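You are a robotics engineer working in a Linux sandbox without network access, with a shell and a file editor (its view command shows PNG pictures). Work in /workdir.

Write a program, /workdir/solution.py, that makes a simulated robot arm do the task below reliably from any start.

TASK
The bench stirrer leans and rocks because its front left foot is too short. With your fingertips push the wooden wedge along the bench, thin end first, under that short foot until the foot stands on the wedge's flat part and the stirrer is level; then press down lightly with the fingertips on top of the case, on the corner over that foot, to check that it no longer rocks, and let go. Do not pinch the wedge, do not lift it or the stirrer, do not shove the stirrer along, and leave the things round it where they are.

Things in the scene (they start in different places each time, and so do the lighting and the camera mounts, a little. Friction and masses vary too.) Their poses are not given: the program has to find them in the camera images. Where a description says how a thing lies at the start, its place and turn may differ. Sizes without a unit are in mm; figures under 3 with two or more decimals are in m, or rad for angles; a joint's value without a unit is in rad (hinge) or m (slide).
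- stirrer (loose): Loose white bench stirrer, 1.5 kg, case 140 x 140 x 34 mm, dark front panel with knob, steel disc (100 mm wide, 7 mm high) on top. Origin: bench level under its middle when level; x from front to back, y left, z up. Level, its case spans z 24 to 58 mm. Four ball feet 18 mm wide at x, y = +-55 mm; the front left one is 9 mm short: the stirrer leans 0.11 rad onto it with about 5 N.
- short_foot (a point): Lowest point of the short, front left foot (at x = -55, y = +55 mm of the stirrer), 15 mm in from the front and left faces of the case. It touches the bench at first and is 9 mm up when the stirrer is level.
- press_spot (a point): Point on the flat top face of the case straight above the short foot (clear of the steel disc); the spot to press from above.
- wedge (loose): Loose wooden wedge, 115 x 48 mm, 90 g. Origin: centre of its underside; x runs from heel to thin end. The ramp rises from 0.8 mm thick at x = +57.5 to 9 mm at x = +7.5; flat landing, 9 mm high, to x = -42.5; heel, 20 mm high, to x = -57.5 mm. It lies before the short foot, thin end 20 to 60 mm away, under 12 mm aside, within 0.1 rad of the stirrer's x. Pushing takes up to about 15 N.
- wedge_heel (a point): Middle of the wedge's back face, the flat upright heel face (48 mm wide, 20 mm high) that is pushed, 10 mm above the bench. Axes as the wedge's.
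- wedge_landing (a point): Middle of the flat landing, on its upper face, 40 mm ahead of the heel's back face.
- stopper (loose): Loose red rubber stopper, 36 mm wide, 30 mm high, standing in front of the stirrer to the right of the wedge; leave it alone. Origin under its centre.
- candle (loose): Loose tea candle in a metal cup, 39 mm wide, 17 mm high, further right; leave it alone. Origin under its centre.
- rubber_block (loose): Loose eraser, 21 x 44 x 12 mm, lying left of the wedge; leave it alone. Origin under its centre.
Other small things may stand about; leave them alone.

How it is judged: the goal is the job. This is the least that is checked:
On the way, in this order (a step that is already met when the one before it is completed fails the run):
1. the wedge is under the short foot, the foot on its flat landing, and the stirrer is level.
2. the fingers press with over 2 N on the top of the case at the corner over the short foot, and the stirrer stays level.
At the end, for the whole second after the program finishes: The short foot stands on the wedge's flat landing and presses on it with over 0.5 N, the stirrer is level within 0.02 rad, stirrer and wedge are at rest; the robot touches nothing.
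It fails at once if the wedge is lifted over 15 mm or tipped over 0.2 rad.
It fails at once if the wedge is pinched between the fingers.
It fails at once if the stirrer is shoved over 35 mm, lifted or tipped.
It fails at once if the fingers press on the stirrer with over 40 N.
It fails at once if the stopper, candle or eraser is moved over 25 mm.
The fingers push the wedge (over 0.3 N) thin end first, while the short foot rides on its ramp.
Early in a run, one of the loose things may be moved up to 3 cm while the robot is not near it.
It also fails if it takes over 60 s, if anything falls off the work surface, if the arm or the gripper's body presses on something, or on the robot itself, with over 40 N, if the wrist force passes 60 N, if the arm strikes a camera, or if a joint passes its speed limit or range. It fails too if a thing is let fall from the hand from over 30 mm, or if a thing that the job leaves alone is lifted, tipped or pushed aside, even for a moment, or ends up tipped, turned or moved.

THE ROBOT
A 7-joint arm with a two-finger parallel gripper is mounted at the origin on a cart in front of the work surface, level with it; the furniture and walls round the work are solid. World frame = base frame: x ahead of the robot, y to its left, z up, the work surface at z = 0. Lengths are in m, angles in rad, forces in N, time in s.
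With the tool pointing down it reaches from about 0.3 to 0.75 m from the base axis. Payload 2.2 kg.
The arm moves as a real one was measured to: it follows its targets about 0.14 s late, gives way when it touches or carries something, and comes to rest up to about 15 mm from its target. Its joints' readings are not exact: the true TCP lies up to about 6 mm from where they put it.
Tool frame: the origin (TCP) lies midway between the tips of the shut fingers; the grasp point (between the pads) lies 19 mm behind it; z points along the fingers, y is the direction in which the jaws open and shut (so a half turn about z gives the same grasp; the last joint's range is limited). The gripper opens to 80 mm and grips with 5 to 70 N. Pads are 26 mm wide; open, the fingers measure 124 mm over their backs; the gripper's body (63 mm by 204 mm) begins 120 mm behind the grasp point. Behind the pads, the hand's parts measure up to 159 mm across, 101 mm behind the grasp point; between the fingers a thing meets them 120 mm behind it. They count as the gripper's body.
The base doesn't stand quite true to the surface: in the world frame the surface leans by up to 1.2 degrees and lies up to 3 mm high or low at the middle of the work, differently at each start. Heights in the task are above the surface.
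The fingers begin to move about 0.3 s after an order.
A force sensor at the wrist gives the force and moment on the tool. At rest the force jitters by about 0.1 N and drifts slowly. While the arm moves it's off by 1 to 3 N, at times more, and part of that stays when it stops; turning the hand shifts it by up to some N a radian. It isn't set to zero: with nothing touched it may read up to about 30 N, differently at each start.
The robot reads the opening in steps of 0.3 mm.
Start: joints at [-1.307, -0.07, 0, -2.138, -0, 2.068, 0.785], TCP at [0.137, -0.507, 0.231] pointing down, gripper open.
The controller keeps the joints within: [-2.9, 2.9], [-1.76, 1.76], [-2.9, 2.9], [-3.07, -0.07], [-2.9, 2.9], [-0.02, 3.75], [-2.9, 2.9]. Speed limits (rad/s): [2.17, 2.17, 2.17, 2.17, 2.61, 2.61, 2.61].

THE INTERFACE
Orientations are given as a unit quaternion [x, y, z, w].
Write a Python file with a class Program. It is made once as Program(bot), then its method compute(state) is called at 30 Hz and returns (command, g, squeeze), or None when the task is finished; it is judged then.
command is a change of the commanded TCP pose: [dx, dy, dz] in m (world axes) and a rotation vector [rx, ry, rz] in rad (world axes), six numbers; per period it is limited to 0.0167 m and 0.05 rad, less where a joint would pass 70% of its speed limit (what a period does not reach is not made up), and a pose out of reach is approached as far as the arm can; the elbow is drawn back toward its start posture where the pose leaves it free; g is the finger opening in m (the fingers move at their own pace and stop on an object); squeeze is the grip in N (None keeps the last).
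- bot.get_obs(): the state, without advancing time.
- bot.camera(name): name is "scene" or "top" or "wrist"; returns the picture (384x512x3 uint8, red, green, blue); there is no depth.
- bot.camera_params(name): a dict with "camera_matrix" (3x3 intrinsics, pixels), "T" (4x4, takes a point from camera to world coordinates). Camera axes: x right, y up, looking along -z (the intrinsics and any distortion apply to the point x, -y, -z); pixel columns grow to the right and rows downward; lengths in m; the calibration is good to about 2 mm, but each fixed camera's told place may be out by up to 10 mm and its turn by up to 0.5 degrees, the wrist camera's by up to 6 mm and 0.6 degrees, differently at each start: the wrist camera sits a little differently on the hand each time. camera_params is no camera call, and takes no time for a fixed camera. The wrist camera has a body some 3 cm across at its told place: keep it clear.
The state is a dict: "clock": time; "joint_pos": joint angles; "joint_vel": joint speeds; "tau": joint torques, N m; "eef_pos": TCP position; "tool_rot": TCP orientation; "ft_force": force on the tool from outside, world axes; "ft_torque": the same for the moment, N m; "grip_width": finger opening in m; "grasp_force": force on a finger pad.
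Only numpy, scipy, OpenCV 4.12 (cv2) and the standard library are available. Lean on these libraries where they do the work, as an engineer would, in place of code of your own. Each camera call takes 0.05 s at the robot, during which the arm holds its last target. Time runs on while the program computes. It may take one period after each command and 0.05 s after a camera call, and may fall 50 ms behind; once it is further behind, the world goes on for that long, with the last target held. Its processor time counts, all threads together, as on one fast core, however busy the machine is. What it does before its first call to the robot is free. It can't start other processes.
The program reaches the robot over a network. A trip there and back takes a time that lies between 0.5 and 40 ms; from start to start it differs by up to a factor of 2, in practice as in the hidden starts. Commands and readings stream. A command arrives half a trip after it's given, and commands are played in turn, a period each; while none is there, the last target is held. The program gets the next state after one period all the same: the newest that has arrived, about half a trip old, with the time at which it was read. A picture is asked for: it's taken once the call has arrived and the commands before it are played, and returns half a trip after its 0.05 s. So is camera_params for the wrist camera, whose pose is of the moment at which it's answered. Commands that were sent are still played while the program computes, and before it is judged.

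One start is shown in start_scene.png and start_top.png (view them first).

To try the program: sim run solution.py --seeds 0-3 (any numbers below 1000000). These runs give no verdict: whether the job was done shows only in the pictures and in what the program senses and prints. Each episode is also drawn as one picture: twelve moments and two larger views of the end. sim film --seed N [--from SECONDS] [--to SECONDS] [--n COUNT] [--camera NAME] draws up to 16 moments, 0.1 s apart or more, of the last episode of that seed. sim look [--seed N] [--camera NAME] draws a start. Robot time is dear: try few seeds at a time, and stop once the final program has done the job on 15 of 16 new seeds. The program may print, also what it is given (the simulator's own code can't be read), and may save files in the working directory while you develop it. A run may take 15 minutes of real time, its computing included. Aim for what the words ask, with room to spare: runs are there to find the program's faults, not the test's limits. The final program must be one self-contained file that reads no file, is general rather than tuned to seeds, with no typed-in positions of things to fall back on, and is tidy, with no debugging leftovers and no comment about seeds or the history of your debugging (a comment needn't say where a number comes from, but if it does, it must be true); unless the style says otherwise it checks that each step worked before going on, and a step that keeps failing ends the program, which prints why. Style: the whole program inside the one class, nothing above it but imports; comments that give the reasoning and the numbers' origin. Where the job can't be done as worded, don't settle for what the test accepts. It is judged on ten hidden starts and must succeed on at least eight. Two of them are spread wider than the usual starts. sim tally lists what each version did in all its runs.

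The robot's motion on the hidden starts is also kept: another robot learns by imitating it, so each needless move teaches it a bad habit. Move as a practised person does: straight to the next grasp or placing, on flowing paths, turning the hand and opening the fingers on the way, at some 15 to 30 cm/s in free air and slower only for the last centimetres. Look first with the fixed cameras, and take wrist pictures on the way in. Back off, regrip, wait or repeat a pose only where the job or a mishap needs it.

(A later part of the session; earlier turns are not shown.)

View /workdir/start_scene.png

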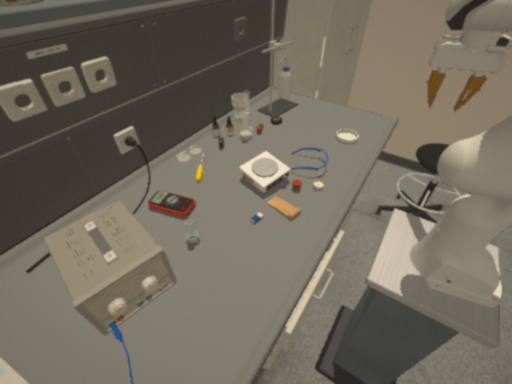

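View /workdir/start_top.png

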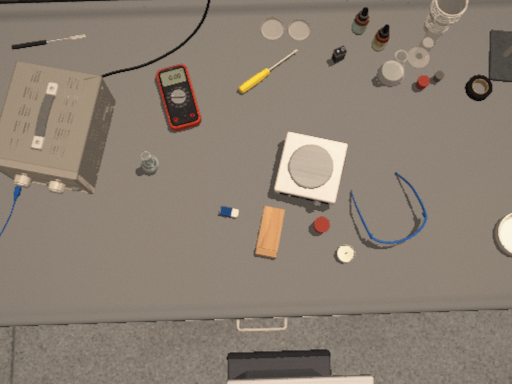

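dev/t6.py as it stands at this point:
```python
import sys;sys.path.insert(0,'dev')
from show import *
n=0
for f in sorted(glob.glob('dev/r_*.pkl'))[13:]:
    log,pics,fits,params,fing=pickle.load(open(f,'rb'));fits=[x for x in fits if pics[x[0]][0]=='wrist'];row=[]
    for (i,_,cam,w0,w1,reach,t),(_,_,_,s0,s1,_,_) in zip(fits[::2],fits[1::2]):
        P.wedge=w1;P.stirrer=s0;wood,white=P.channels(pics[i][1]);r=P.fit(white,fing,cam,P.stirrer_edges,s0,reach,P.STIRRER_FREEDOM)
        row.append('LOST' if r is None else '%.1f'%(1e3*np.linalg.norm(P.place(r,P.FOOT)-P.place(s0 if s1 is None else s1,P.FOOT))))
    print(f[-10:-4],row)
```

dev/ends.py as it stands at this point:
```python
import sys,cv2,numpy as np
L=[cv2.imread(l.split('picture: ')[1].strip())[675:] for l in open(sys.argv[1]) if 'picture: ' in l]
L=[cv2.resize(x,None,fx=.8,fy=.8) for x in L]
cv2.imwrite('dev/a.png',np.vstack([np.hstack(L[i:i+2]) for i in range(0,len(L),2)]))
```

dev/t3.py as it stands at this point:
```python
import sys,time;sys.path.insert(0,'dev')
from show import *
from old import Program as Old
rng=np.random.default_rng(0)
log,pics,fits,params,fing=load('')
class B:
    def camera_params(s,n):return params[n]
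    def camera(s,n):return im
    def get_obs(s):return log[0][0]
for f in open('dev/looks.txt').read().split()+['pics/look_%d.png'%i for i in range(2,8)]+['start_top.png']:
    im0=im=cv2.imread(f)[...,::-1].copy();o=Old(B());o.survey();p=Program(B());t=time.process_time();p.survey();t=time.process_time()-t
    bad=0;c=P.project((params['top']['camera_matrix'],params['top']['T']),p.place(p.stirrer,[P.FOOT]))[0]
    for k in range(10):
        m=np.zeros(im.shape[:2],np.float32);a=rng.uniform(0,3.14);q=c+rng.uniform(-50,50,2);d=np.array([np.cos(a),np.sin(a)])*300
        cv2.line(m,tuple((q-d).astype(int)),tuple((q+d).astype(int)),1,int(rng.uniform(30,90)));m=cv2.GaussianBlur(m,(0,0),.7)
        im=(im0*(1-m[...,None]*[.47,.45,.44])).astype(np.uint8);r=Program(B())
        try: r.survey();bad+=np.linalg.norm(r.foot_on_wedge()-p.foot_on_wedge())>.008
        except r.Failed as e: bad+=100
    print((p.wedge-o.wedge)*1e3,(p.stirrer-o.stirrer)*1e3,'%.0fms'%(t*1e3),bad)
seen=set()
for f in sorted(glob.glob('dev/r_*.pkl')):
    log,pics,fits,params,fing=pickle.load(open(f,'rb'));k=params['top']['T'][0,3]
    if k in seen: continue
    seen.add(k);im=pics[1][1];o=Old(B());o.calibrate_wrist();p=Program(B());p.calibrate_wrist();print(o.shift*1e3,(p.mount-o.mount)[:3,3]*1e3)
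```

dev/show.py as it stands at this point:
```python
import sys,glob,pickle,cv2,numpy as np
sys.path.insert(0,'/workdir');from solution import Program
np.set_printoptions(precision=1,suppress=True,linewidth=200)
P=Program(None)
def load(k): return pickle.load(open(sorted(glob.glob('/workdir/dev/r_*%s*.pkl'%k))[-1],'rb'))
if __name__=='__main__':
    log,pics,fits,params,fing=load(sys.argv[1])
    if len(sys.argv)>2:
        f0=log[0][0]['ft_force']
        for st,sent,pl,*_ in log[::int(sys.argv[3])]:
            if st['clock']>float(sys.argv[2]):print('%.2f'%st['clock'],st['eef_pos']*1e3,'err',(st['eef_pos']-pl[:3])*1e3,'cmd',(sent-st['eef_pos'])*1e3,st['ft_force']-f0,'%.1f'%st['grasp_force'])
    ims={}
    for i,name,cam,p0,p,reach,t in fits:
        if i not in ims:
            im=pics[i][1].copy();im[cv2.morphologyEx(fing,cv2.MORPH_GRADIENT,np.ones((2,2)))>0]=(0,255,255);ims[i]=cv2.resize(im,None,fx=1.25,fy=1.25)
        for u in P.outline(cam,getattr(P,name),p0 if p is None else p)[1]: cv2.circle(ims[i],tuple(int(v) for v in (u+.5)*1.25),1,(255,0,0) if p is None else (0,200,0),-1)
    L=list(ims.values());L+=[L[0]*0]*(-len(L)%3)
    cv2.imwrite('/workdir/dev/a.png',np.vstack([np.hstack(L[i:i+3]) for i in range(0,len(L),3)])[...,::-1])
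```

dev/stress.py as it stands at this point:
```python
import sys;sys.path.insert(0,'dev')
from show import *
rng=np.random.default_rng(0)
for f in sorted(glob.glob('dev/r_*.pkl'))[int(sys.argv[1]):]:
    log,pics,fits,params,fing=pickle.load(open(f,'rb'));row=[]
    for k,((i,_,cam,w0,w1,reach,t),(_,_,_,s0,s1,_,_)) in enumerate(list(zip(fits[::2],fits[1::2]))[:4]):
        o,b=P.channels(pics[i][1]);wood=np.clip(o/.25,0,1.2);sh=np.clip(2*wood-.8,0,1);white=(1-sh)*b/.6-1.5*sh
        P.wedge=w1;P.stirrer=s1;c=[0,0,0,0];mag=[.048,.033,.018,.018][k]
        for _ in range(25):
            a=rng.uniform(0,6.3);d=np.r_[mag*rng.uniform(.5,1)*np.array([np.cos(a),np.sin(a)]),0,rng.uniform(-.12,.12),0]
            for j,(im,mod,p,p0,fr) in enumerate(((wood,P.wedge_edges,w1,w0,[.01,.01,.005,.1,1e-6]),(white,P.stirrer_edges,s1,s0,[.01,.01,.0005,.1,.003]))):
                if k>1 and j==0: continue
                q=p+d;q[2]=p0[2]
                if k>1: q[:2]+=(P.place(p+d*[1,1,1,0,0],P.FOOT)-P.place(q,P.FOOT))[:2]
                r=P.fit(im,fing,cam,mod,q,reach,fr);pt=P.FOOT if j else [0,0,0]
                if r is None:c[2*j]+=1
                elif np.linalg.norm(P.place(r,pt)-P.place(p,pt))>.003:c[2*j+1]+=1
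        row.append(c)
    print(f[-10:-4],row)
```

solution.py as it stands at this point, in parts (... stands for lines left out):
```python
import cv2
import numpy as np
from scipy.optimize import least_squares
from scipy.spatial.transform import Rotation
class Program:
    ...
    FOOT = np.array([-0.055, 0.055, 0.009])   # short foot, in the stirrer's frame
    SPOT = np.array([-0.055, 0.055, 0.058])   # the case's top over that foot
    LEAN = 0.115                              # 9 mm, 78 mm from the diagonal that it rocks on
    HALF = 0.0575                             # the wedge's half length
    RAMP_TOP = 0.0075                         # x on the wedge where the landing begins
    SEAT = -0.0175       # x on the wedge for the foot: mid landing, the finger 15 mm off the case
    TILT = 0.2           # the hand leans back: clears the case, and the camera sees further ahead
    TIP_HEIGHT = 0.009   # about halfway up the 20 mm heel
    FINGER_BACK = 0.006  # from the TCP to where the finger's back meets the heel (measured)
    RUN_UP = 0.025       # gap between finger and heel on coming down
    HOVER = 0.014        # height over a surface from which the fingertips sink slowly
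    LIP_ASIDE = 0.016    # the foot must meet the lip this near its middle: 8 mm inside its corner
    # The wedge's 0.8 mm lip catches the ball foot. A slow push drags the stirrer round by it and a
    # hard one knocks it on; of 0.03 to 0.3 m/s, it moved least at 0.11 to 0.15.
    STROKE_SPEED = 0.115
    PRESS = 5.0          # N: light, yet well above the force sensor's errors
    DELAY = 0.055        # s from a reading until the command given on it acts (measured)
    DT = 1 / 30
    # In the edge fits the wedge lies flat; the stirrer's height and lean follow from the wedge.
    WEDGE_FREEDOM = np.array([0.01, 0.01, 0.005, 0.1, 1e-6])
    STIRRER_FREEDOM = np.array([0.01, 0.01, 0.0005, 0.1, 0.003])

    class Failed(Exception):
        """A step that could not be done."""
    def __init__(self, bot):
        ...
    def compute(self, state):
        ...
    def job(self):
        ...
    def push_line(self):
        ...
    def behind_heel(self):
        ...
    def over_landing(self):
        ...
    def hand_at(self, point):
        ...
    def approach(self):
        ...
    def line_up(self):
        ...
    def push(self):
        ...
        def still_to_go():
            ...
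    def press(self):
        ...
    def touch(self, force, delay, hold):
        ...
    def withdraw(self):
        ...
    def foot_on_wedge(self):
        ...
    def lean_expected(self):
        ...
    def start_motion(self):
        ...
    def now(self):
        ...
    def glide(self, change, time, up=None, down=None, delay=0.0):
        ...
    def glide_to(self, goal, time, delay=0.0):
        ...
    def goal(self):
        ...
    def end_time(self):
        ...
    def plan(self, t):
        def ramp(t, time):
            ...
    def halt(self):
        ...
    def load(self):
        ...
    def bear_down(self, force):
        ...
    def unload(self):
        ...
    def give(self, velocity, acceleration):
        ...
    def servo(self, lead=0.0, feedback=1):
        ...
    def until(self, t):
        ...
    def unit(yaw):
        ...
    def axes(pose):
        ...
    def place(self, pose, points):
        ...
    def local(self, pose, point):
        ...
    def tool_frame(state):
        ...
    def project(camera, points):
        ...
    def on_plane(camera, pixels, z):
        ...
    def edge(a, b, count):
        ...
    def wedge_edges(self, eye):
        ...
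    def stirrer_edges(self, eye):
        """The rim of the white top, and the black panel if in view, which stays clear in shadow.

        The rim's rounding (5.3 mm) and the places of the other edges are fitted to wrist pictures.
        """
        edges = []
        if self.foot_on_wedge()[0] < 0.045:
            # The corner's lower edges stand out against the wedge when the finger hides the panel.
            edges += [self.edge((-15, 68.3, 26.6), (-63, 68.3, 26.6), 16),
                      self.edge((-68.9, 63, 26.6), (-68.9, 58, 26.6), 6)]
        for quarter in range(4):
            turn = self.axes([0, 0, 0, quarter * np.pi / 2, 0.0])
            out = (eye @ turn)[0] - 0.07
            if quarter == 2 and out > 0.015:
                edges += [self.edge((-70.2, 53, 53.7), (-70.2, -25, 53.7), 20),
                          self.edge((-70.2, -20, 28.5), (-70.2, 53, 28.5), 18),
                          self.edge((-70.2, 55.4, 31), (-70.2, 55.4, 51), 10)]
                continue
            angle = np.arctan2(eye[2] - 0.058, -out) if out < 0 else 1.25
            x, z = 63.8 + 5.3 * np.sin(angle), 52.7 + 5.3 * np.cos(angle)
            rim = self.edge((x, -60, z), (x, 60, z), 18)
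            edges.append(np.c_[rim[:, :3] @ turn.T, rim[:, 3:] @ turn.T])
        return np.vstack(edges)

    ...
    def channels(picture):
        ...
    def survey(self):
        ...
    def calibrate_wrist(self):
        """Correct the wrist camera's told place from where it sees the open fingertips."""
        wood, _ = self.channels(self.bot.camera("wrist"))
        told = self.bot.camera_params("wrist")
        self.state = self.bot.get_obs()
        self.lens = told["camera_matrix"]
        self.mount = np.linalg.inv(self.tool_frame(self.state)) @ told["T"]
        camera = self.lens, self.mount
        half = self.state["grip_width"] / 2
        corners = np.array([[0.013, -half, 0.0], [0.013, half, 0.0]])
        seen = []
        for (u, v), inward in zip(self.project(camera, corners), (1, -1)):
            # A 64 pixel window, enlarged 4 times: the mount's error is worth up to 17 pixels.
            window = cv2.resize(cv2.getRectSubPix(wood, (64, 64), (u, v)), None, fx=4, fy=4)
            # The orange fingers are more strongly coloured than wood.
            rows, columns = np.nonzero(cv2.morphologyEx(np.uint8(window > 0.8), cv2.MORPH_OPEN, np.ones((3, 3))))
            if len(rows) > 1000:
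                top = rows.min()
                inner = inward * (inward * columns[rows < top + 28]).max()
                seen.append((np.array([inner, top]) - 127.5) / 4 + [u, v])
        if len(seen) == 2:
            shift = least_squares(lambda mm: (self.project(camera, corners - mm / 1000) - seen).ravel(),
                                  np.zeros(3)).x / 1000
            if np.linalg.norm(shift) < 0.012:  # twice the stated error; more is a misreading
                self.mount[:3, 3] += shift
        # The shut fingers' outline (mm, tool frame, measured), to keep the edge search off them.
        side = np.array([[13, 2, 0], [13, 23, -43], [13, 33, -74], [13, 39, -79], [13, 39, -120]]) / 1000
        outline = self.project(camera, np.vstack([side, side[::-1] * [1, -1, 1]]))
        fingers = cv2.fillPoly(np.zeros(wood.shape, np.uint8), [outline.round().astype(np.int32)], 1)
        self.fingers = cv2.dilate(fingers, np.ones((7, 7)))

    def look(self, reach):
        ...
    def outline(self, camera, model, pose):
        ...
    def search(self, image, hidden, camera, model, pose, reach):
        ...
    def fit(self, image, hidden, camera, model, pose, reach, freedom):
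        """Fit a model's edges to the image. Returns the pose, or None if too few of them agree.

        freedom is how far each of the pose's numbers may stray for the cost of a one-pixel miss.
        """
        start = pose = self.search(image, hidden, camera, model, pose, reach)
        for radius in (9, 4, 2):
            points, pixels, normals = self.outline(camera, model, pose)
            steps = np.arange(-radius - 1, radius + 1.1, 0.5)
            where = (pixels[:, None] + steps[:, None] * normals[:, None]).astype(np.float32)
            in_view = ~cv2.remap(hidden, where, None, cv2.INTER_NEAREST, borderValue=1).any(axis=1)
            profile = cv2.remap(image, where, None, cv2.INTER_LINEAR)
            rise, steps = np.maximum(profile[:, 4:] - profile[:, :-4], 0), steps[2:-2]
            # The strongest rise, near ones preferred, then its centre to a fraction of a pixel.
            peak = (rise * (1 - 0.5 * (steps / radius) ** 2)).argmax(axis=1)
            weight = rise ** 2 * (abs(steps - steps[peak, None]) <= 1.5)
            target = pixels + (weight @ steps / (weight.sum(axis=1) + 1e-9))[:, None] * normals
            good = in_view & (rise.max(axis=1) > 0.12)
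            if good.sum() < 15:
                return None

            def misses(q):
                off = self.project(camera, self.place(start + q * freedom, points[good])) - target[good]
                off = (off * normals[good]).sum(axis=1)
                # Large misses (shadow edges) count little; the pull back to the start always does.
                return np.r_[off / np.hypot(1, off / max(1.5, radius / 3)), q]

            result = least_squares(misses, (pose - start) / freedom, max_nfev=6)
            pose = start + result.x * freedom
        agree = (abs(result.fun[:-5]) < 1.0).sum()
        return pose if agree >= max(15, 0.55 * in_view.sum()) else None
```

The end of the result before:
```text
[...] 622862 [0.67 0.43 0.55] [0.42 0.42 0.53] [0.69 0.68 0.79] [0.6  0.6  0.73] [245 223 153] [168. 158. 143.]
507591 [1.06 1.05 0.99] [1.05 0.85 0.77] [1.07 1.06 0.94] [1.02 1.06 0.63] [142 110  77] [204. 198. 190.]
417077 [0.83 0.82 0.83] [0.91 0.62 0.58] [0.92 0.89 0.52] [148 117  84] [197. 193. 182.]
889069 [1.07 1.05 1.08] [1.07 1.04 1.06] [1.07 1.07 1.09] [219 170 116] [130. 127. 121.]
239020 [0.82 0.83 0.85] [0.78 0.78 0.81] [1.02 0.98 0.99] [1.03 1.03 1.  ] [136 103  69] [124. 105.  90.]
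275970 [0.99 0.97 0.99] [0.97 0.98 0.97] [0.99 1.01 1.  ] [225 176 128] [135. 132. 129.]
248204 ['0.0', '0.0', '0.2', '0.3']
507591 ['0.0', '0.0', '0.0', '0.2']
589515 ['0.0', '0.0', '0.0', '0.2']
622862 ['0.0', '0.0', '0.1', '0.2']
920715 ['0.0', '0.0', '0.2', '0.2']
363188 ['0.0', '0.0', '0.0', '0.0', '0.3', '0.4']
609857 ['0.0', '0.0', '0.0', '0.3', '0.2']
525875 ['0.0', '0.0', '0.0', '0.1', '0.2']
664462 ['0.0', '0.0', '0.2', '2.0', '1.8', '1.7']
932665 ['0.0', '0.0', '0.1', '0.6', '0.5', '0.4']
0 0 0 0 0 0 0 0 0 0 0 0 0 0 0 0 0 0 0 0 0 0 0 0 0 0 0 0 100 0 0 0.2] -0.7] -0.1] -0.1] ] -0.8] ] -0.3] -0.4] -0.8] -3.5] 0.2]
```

```bash
cd /workdir; sed -i 's/except r.Failed as e: bad+=100/except r.Failed as e: bad+=100;print(e);cv2.imwrite("dev\/bad.png",im[...,::-1])/' dev/t3.py; OMP_NUM_THREADS=1 python3 dev/t3.py | tail -17; python3 - <<'E'
import sys;sys.path.insert(0,'dev')
from show import *
o=[]
for k in ('664462','932665'):
    im=load(k)[1][1][1];w,_=P.channels(im)
    o.append(np.hstack([im[180:280,110:370],cv2.cvtColor((w*200).astype(np.uint8),cv2.COLOR_GRAY2RGB)[180:280,110:370]])[...,::-1])
b=cv2.imread('dev/bad.png');w,_=P.channels(b[...,::-1]);o.append(np.hstack([b[80:260,130:390],cv2.cvtColor((w*200).astype(np.uint8),cv2.COLOR_GRAY2RGB)[80:260,130:390]]))
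cv2.imwrite('dev/a.png',cv2.resize(np.vstack(o),None,fx=3,fy=3))
E
```

View /workdir/dev/a.png

```text
[-0.7  0.1  0.   7.4  0. ] [ -0.9   0.9   0.2 -12.   -0.1] 21ms 0
the top camera does not find the stirrer
[-1.   0.   0.  -3.8  0. ] [ -3.2   3.3   0.1 -13.6  -0.4] 21ms 100
[-0.9 -0.2  0.   0.   0. ] [-0.8  0.6  0.1 -3.6  0.1] 22ms 0
[-0.8  0.5  0.  10.1  0. ] [-1.6  2.7  0.2 -9.9 -0.2] 22ms 0
[ 3.1 -1.2  2.7] [0.  0.  0.2]
[2.3 4.2 2.2] [ 0.2  0.  -0.7]
[ 3.8 -1.   0.7] [ 0.  -0.1 -0.1]
[-0.7  0.2  4.3] [ 0.1 -0.  -0.1]
[ 0.1 -1.6  5.3] [0.1 0.  0. ]
[-1.4  0.  -3.5] [ 0.2  0.1 -0.8]
[0.3 1.7 1.9] [ 0.1 -0.  -0. ]
[-4.6 -1.6 -1.8] [ 0.1 -0.  -0.3]
[1.4 1.8 1.4] [ 0.2  0.1 -0.4]
[-0.7 -2.5  3.9] [ 0.1 -0.  -0.8]
[-4.7  0.8  4.3] [ 0.8  0.8 -3.5]
[-1.8  0.6 -3.4] [-0.  -0.1  0.2]
```

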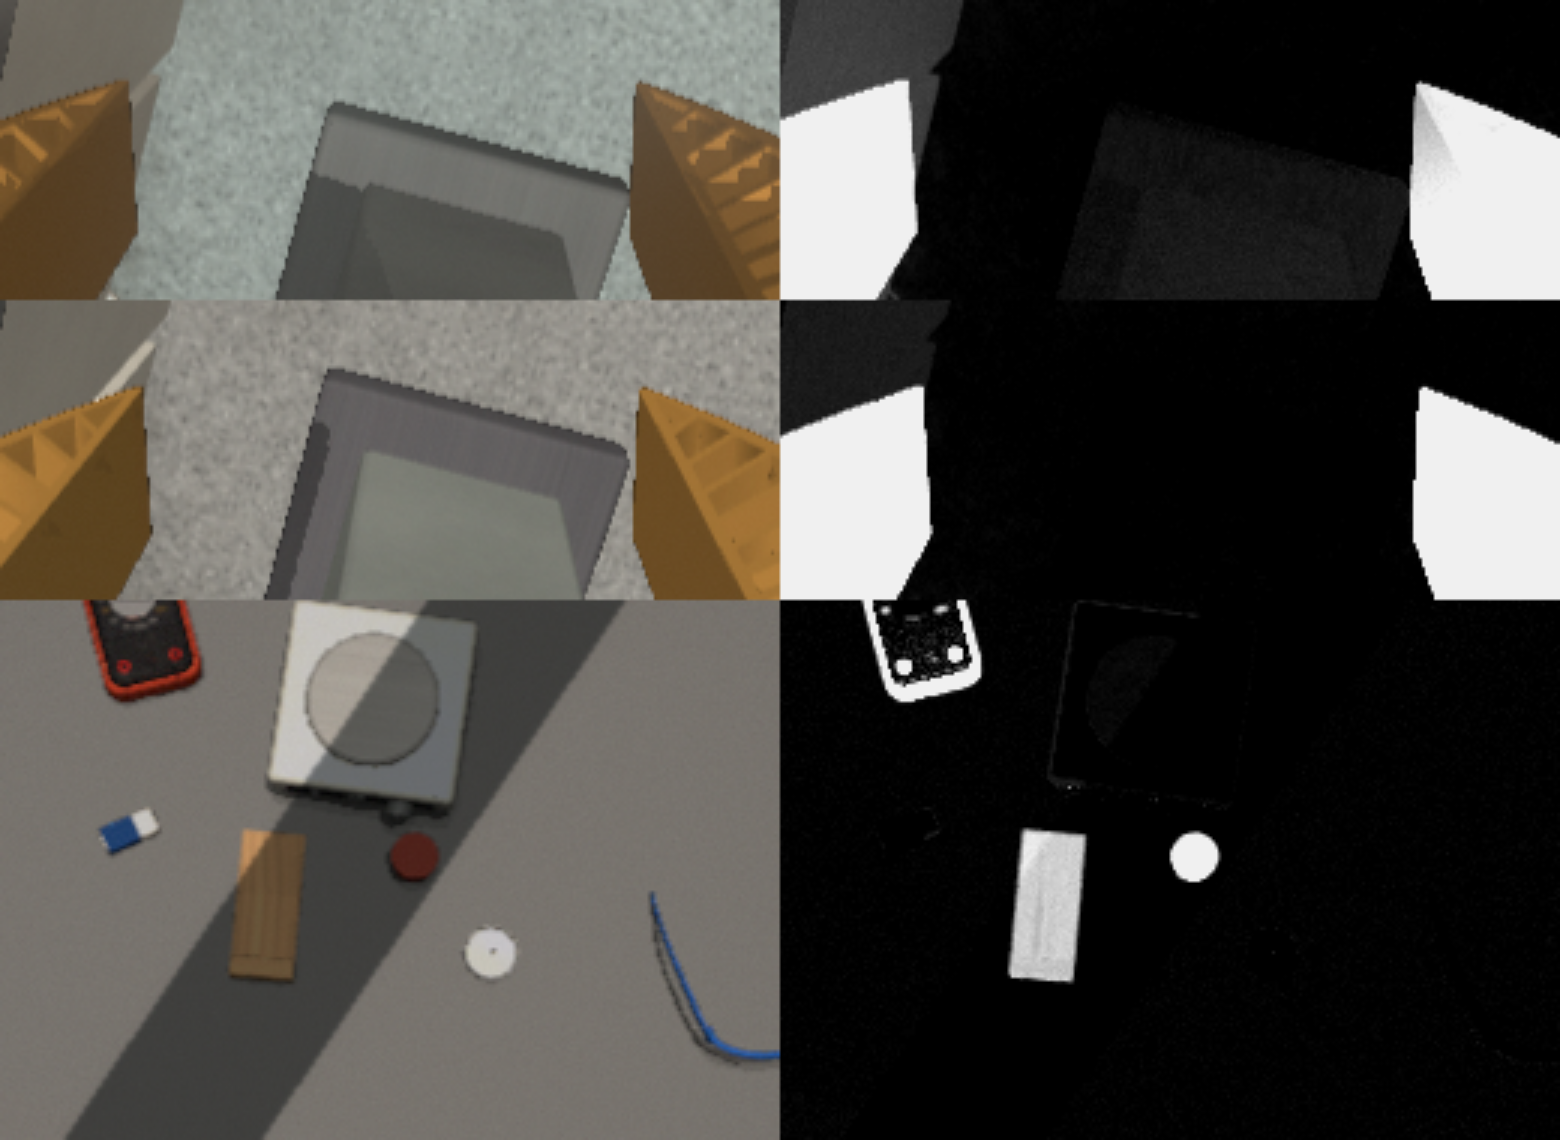

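```bash
cd /workdir; python3 - <<'E'
s=open('/workdir/solution.py').read()
def rep(a,b):
    global s
    assert a in s,a
    s=s.replace(a,b)
rep("window > 0.8","window > 0.65")
rep("            # The orange fingers are more strongly coloured than wood.\n","            # The orange fingers read 1 or more, the floor and furniture under 0.4.\n")
rep('''        for radius in (9, 4, 2):
''','''        # The grid leaves the edges up to 6 mm out; the radius, in pixels, then narrows.
        first = np.clip(round(0.006 * camera[0][0, 0] / np.linalg.norm(camera[1][:3, 3] - pose[:3])), 3, 9)
        for radius in (first, (first + 1) // 2, 2):
''')
open('/workdir/solution.py','w').write(s)
open('/workdir/dev/dbg/solution.py' if 0 else '/workdir/dev/qsol.py','w').write(s.replace("        return pose if agree","        self.Q.append(round(agree/in_view.sum(),2))\n        return pose if agree").replace("    DT = 1 / 30","    DT = 1 / 30; Q=[]"))
E
sed -i 's/from solution import/from qsol import/' dev/show.py
echo 'print(np.sort(np.array(P.Q)*100)[:20],len(P.Q))' | tee -a dev/t3.py >> dev/t6.py
OMP_NUM_THREADS=1 python3 dev/t3.py | awk 'NR<=31{printf "%s ", $NF} NR>31'; OMP_NUM_THREADS=1 python3 dev/t6.py
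sed -i 's/o,b=P.channels(pics\[i\]\[1\]);wood=.*/wood,white=P.channels(pics[i][1])/; s/;row=\[\]/;row=[];fits=[x for x in fits if pics[x[0]][0]=="wrist"]/; s/P.wedge=w1;P.stirrer=s1;/s1=s0 if s1 is None else s1;P.wedge=w1;P.stirrer=s1;/' dev/stress.py; OMP_NUM_THREADS=1 python3 dev/stress.py 13
```

```text
0 0 0 0 0 0 0 0 0 0 0 0 0 0 0 0 0 0 0 0 0 0 0 0 0 0 0 0 stirrer 100 0 [-0.8  0.5  0.  10.1  0. ] [ -1.6   2.7   0.2 -11.   -0.2] 22ms 0
[ 3.1 -1.2  2.7] [-0.  -0.  -0.1]
[2.3 4.2 2.2] [ 0.2  0.1 -1. ]
[ 3.8 -1.   0.7] [ 0.1 -0.1 -0.4]
[-0.7  0.2  4.3] [ 0.1 -0.1 -0.4]
[ 0.1 -1.6  5.3] [ 0.  -0.  -0.3]
[-1.4  0.  -3.5] [ 0.1  0.1 -1.1]
[0.3 1.7 1.9] [ 0.1 -0.1 -0.3]
[-4.6 -1.6 -1.8] [ 0.  -0.1 -0.6]
[1.4 1.8 1.4] [ 0.2  0.1 -1. ]
[-0.7 -2.5  3.9] [ 0.1  0.  -1.4]
[-4.7  0.8  4.3] [ 1.   0.9 -4.4]
[-1.8  0.6 -3.4] [-0.  -0.1 -0.1]
[53. 56. 56. 58. 58. 59. 60. 60. 60. 60. 60. 60. 62. 62. 62. 62. 62. 63. 63. 64.] 341
248204 ['0.0', '0.0', '0.4', '0.2']
507591 ['0.0', '0.0', '0.0', '0.2']
589515 ['0.0', '0.0', '0.0', '0.2']
622862 ['0.0', '0.0', '0.1', '0.2']
920715 ['0.0', '0.0', '0.2', '0.2']
363188 ['0.0', '0.0', '0.0', '0.0', '0.3', '0.4']
609857 ['0.0', '0.0', '0.0', '0.3', '0.2']
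525875 ['0.0', '0.0', '0.0', '0.1', '0.2']
664462 ['0.0', '0.0', '0.2', '2.0', '1.8', '1.7']
932665 ['0.0', '0.0', '0.1', '0.6', '0.5', '0.4']
[ 72.  81.  81.  85.  87.  88.  89.  89.  89.  94.  95.  96.  96.  96.  98.  98. 100. 100. 100. 100.] 48
248204 [[0, 0, 0, 0], [0, 0, 0, 0], [0, 0, 0, 16], [0, 0, 1, 0]]
507591 [[0, 0, 0, 0], [0, 0, 0, 0], [0, 0, 0, 0], [0, 0, 0, 0]]
589515 [[0, 0, 0, 0], [0, 0, 0, 0], [0, 0, 0, 0], [0, 0, 0, 0]]
622862 [[0, 0, 0, 0], [0, 0, 0, 0], [0, 0, 0, 0], [0, 0, 0, 0]]
920715 [[0, 0, 0, 0], [0, 0, 0, 0], [0, 0, 0, 0], [0, 0, 0, 0]]
363188 [[0, 0, 0, 0], [0, 0, 0, 0], [0, 0, 0, 0], [0, 0, 0, 0]]
609857 [[0, 0, 0, 0], [0, 0, 0, 0], [0, 0, 0, 0], [0, 0, 0, 0]]
525875 [[0, 0, 0, 0], [0, 0, 0, 0], [0, 0, 0, 0], [0, 0, 0, 0]]
664462 [[0, 0, 0, 0], [0, 0, 0, 0], [0, 0, 0, 0], [0, 0, 0, 0]]
932665 [[0, 0, 0, 0], [0, 0, 0, 0], [0, 0, 0, 0], [0, 0, 0, 0]]
```

```bash
cd /workdir; python3 - <<'E'
s=open('/workdir/solution.py').read()
def rep(a,b):
    global s
    assert a in s,a
    s=s.replace(a,b)
rep("window > 0.65","window > 0.8")
rep("            if quarter == 2 and out > 0.015:\n","            if quarter == 2 and out > 0.015 and eye[2] < 0.7:  # too thin to make out from higher up\n")
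rep("            # The orange fingers read 1 or more, the floor and furniture under 0.4.\n","            # The orange fingers read about 1 or more, the floor and furniture under 0.4.\n")
open('/workdir/solution.py','w').write(s)
open('/workdir/dev/qsol.py','w').write(s.replace("        return pose if agree","        self.Q.append(round(agree/in_view.sum(),2))\n        return pose if agree").replace("    DT = 1 / 30","    DT = 1 / 30; Q=[]"))
E
OMP_NUM_THREADS=1 python3 dev/t3.py | awk 'NR<=31{printf "%s ", $NF} END{print}'; python3 - <<'E'
import sys;sys.path.insert(0,'dev')
from show import *
class B:
    def camera_params(s,n):return params[n]
    def camera(s,n):return pics[0][1]
for f in sorted(glob.glob('dev/r_*.pkl')):
    log,pics,fits,params,fing=pickle.load(open(f,'rb'));Program(B()).survey()
print(np.array(P.Q)*100)
E
sim run solution.py --seeds 309 | grep -E "Done|Stop|error"; sim run solution.py --seeds 311 | grep -E "Done|Stop|error"
```

```text
0 0 0 0 0 0 0 0 0 0 0 0 0 0 0 0 0 0 0 0 0 0 0 0 0 0 0 0 [-0.7  0.1  0.   7.4  0. ] [ -0.8   0.7   0.1 -12.3   0.6] 17ms 0
[100. 100. 100. 100. 100. 100. 100. 100. 100. 100. 100. 100. 100. 100. 100. 100. 100. 100. 100. 100. 100. 100. 100.]
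    Done: the foot stands at (-14, 2) mm on the wedge. Under 5.7 N the corner is +0.1 mm off level and gives 0.0 mm.
    Done: the foot stands at (-15, 0) mm on the wedge. Under 5.8 N the corner is +0.8 mm off level and gives 0.3 mm.
Traceback (most recent call last):
  File "/workdir/dev/t3.py", line 11, in <module>
    im0=im=cv2.imread(f)[...,::-1].copy();o=Old(B());o.survey();p=Program(B());t=time.process_time();p.survey();t=time.process_time()-t
                                                                                                     ~~~~~~~~^^
  File "/workdir/dev/qsol.py", line 481, in survey
    raise self.Failed("the top camera does not find the stirrer")
qsol.Program.Failed: the top camera does not find the stirrer
```

```bash
cd /workdir; python3 - <<'E'
import sys;sys.path.insert(0,'dev')
from show import *
np.set_printoptions(precision=3)
print('borrowed',load('')[3]['top']['T'][:3,3],'own',load('507591')[3]['top']['T'][:3,3])
class B:
    def camera_params(s,n):return par
    def camera(s,n):return im
par=load('507591')[3]['top'];im=cv2.imread('pics/look_6.png')[...,::-1].copy();Program(B()).survey();print(P.Q)
rng=np.random.default_rng(1);seen=set();bad=n=0;P.Q.clear()
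for f in sorted(glob.glob('dev/r_*.pkl')):
    log,pics,fits,params,fing=pickle.load(open(f,'rb'));par0=params['top'];k=par0['T'][0,3]
    if k in seen: continue
    seen.add(k);par=par0;im0=im=pics[0][1];p=Program(B());p.survey();c=P.project((par['camera_matrix'],par['T']),p.place(p.stirrer,[P.FOOT]))[0]
    for k in range(25):
        m=np.zeros(im.shape[:2],np.float32);a=rng.uniform(0,3.14);q=c+rng.uniform(-50,50,2);d=np.array([np.cos(a),np.sin(a)])*300
        cv2.line(m,tuple((q-d).astype(int)),tuple((q+d).astype(int)),1,int(rng.uniform(30,90)));m=cv2.GaussianBlur(m,(0,0),.7)
        im=(im0*(1-m[...,None]*[.47,.45,.44])).astype(np.uint8);T=par0['T'].copy();T[2,3]+=rng.uniform(-.015,.015);par=dict(par0,T=T);r=Program(B());n+=1
        try: r.survey();bad+=np.linalg.norm(r.foot_on_wedge()-p.foot_on_wedge())>.008
        except r.Failed: bad+=1
print(n,bad,np.sort(P.Q)[:8])
E
```

```text
borrowed [0.283 0.123 1.39 ] own [0.285 0.112 1.349]
[np.float64(1.0)]
300 0 [0.97 0.97 0.97 0.99 0.99 0.99 0.99 0.99]
```

```bash
cd /workdir; sim run solution.py --seeds 400-407 > dev/f1.txt; grep -v -E "drawn|printed" dev/f1.txt | paste - - - | sed 's/peaks.*limit)://'; python3 dev/ends.py dev/f1.txt
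```

View /workdir/dev/a.png

```text
seed 400: ran (10.96 s)	   {'wrist_N': 10.49, 'joint_speed': 0.44}	    Done: the foot stands at (-13, -1) mm on the wedge. Under 5.8 N the corner is -0.7 mm off level and gives 0.3 mm.
seed 401: ran (10.93 s)	   {'wrist_N': 11.15, 'joint_speed': 0.32}	    Done: the foot stands at (-13, 2) mm on the wedge. Under 6.1 N the corner is -0.3 mm off level and gives 0.2 mm.
seed 402: ran (11.03 s)	   {'wrist_N': 10.29, 'joint_speed': 0.48}	    Done: the foot stands at (-9, 1) mm on the wedge. Under 5.5 N the corner is -1.9 mm off level and gives -0.2 mm.
seed 403: ran (10.92 s)	   {'wrist_N': 9.09, 'joint_speed': 0.33}	    Done: the foot stands at (-15, 1) mm on the wedge. Under 5.7 N the corner is +0.3 mm off level and gives -0.1 mm.
seed 404: ran (11.2 s)	   {'wrist_N': 10.23, 'joint_speed': 0.43}	    Done: the foot stands at (-12, 3) mm on the wedge. Under 6.3 N the corner is -3.1 mm off level and gives 0.0 mm.
seed 405: ran (10.79 s)	   {'wrist_N': 7.17, 'joint_speed': 0.38}	    Done: the foot stands at (-16, 4) mm on the wedge. Under 4.8 N the corner is -1.2 mm off level and gives 0.1 mm.
seed 406: ran (10.42 s)	   {'wrist_N': 7.11, 'joint_speed': 0.42}	    Done: the foot stands at (-15, 2) mm on the wedge. Under 5.8 N the corner is -0.6 mm off level and gives -0.1 mm.
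seed 407: ran (11.11 s)	   {'wrist_N': 8.05, 'joint_speed': 0.33}	    Done: the foot stands at (-13, 2) mm on the wedge. Under 5.7 N the corner is -1.9 mm off level and gives 0.0 mm.
8 run
```

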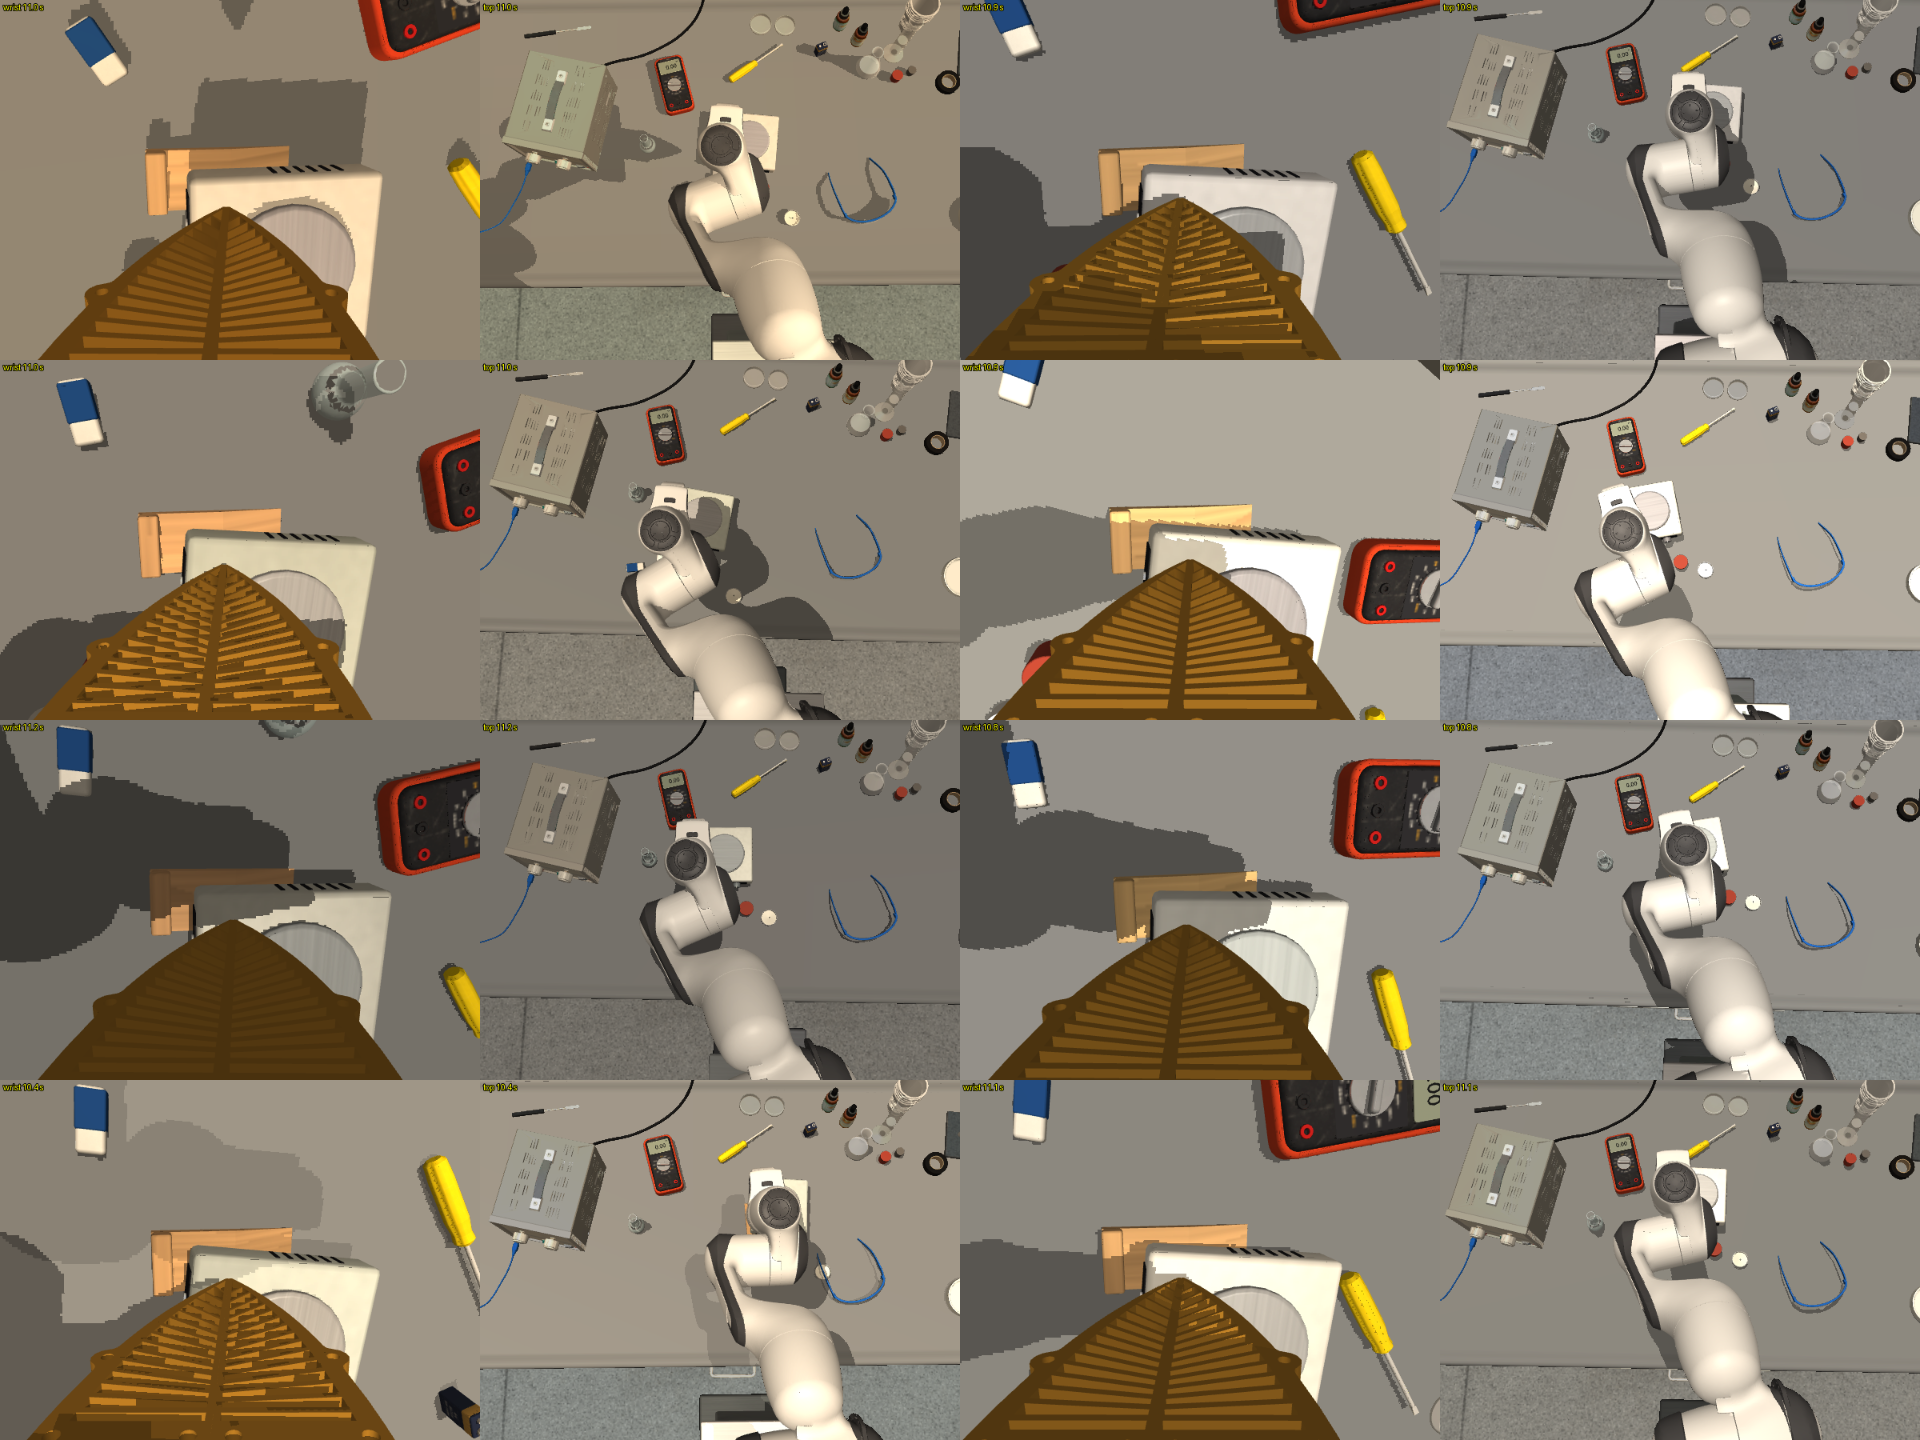

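```bash
cd /workdir; sim run solution.py --seeds 408-415 > dev/f2.txt; grep -v -E "drawn|printed" dev/f2.txt | paste - - - | sed 's/peaks.*limit)://'; python3 dev/ends.py dev/f2.txt; sim tally | tail -3; grep -n -i -E "seed|open\(|debug" solution.py; wc -l solution.py
```

View /workdir/dev/a.png

```text
seed 408: ran (11.03 s)	   {'wrist_N': 8.61, 'joint_speed': 0.43}	    Done: the foot stands at (-17, -0) mm on the wedge. Under 5.6 N the corner is +0.2 mm off level and gives 0.0 mm.
seed 409: ran (11.16 s)	   {'wrist_N': 10.45, 'joint_speed': 0.35}	    Done: the foot stands at (-13, -1) mm on the wedge. Under 6.3 N the corner is -1.8 mm off level and gives 0.1 mm.
seed 410: ran (11.0 s)	   {'wrist_N': 12.59, 'joint_speed': 0.36}	    Done: the foot stands at (-12, 2) mm on the wedge. Under 5.6 N the corner is -2.7 mm off level and gives -0.1 mm.
seed 411: ran (10.74 s)	   {'wrist_N': 9.32, 'joint_speed': 0.39}	    Done: the foot stands at (-15, 3) mm on the wedge. Under 6.1 N the corner is -1.0 mm off level and gives 0.0 mm.
seed 412: ran (11.06 s)	   {'wrist_N': 8.76, 'joint_speed': 0.42}	    Done: the foot stands at (-17, -0) mm on the wedge. Under 5.7 N the corner is -0.6 mm off level and gives -0.1 mm.
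seed 413: ran (11.12 s)	   {'wrist_N': 7.85, 'joint_speed': 0.24}	    Done: the foot stands at (-15, 1) mm on the wedge. Under 5.5 N the corner is -0.3 mm off level and gives 0.2 mm.
seed 414: ran (10.86 s)	   {'wrist_N': 9.95, 'joint_speed': 0.33}	    Done: the foot stands at (-11, 1) mm on the wedge. Under 5.6 N the corner is -2.3 mm off level and gives 0.2 mm.
seed 415: ran (11.1 s)	   {'wrist_N': 8.43, 'joint_speed': 0.37}	    Done: the foot stands at (-7, 4) mm on the wedge. Under 6.1 N the corner is -2.8 mm off level and gives 0.0 mm.
8 run		
version 15, dev/run.py: 3 runs, on seeds 6,309,311; peak wrist force 10 N, highest fall 0 mm, largest shift of a thing to be left alone 14 mm
version 16, solution.py: 16 runs, on seeds 300-315; peak wrist force 16 N, highest fall 0 mm, largest shift of a thing to be left alone 12 mm
version 17, solution.py as it stands: 18 runs, on seeds 309,311,400-415; peak wrist force 13 N, highest fall 0 mm, largest shift of a thing to be left alone 11 mm
601 solution.py
```

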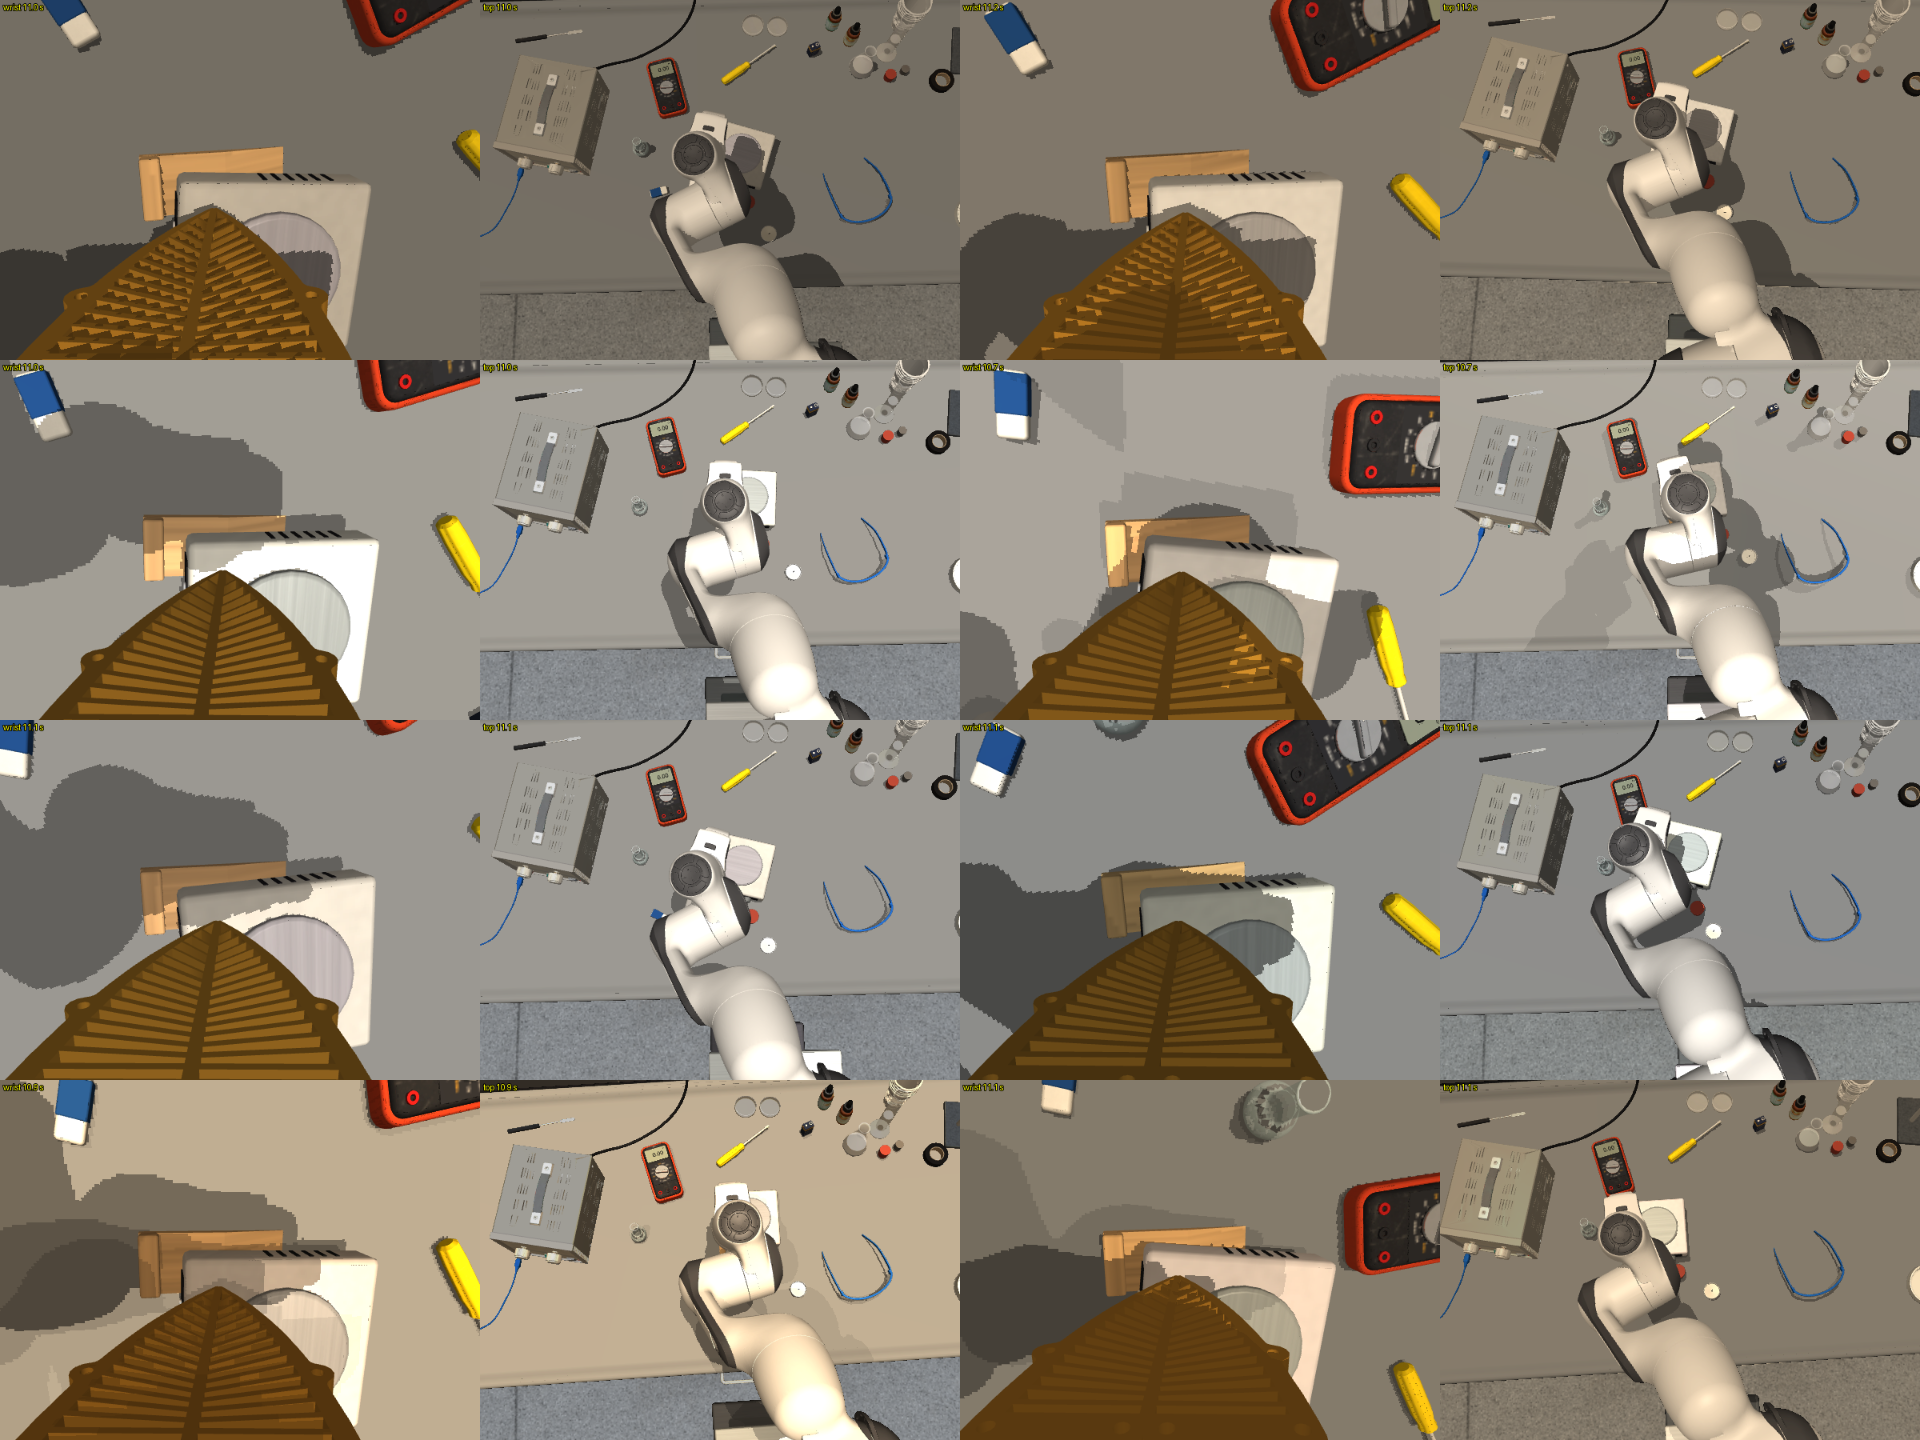

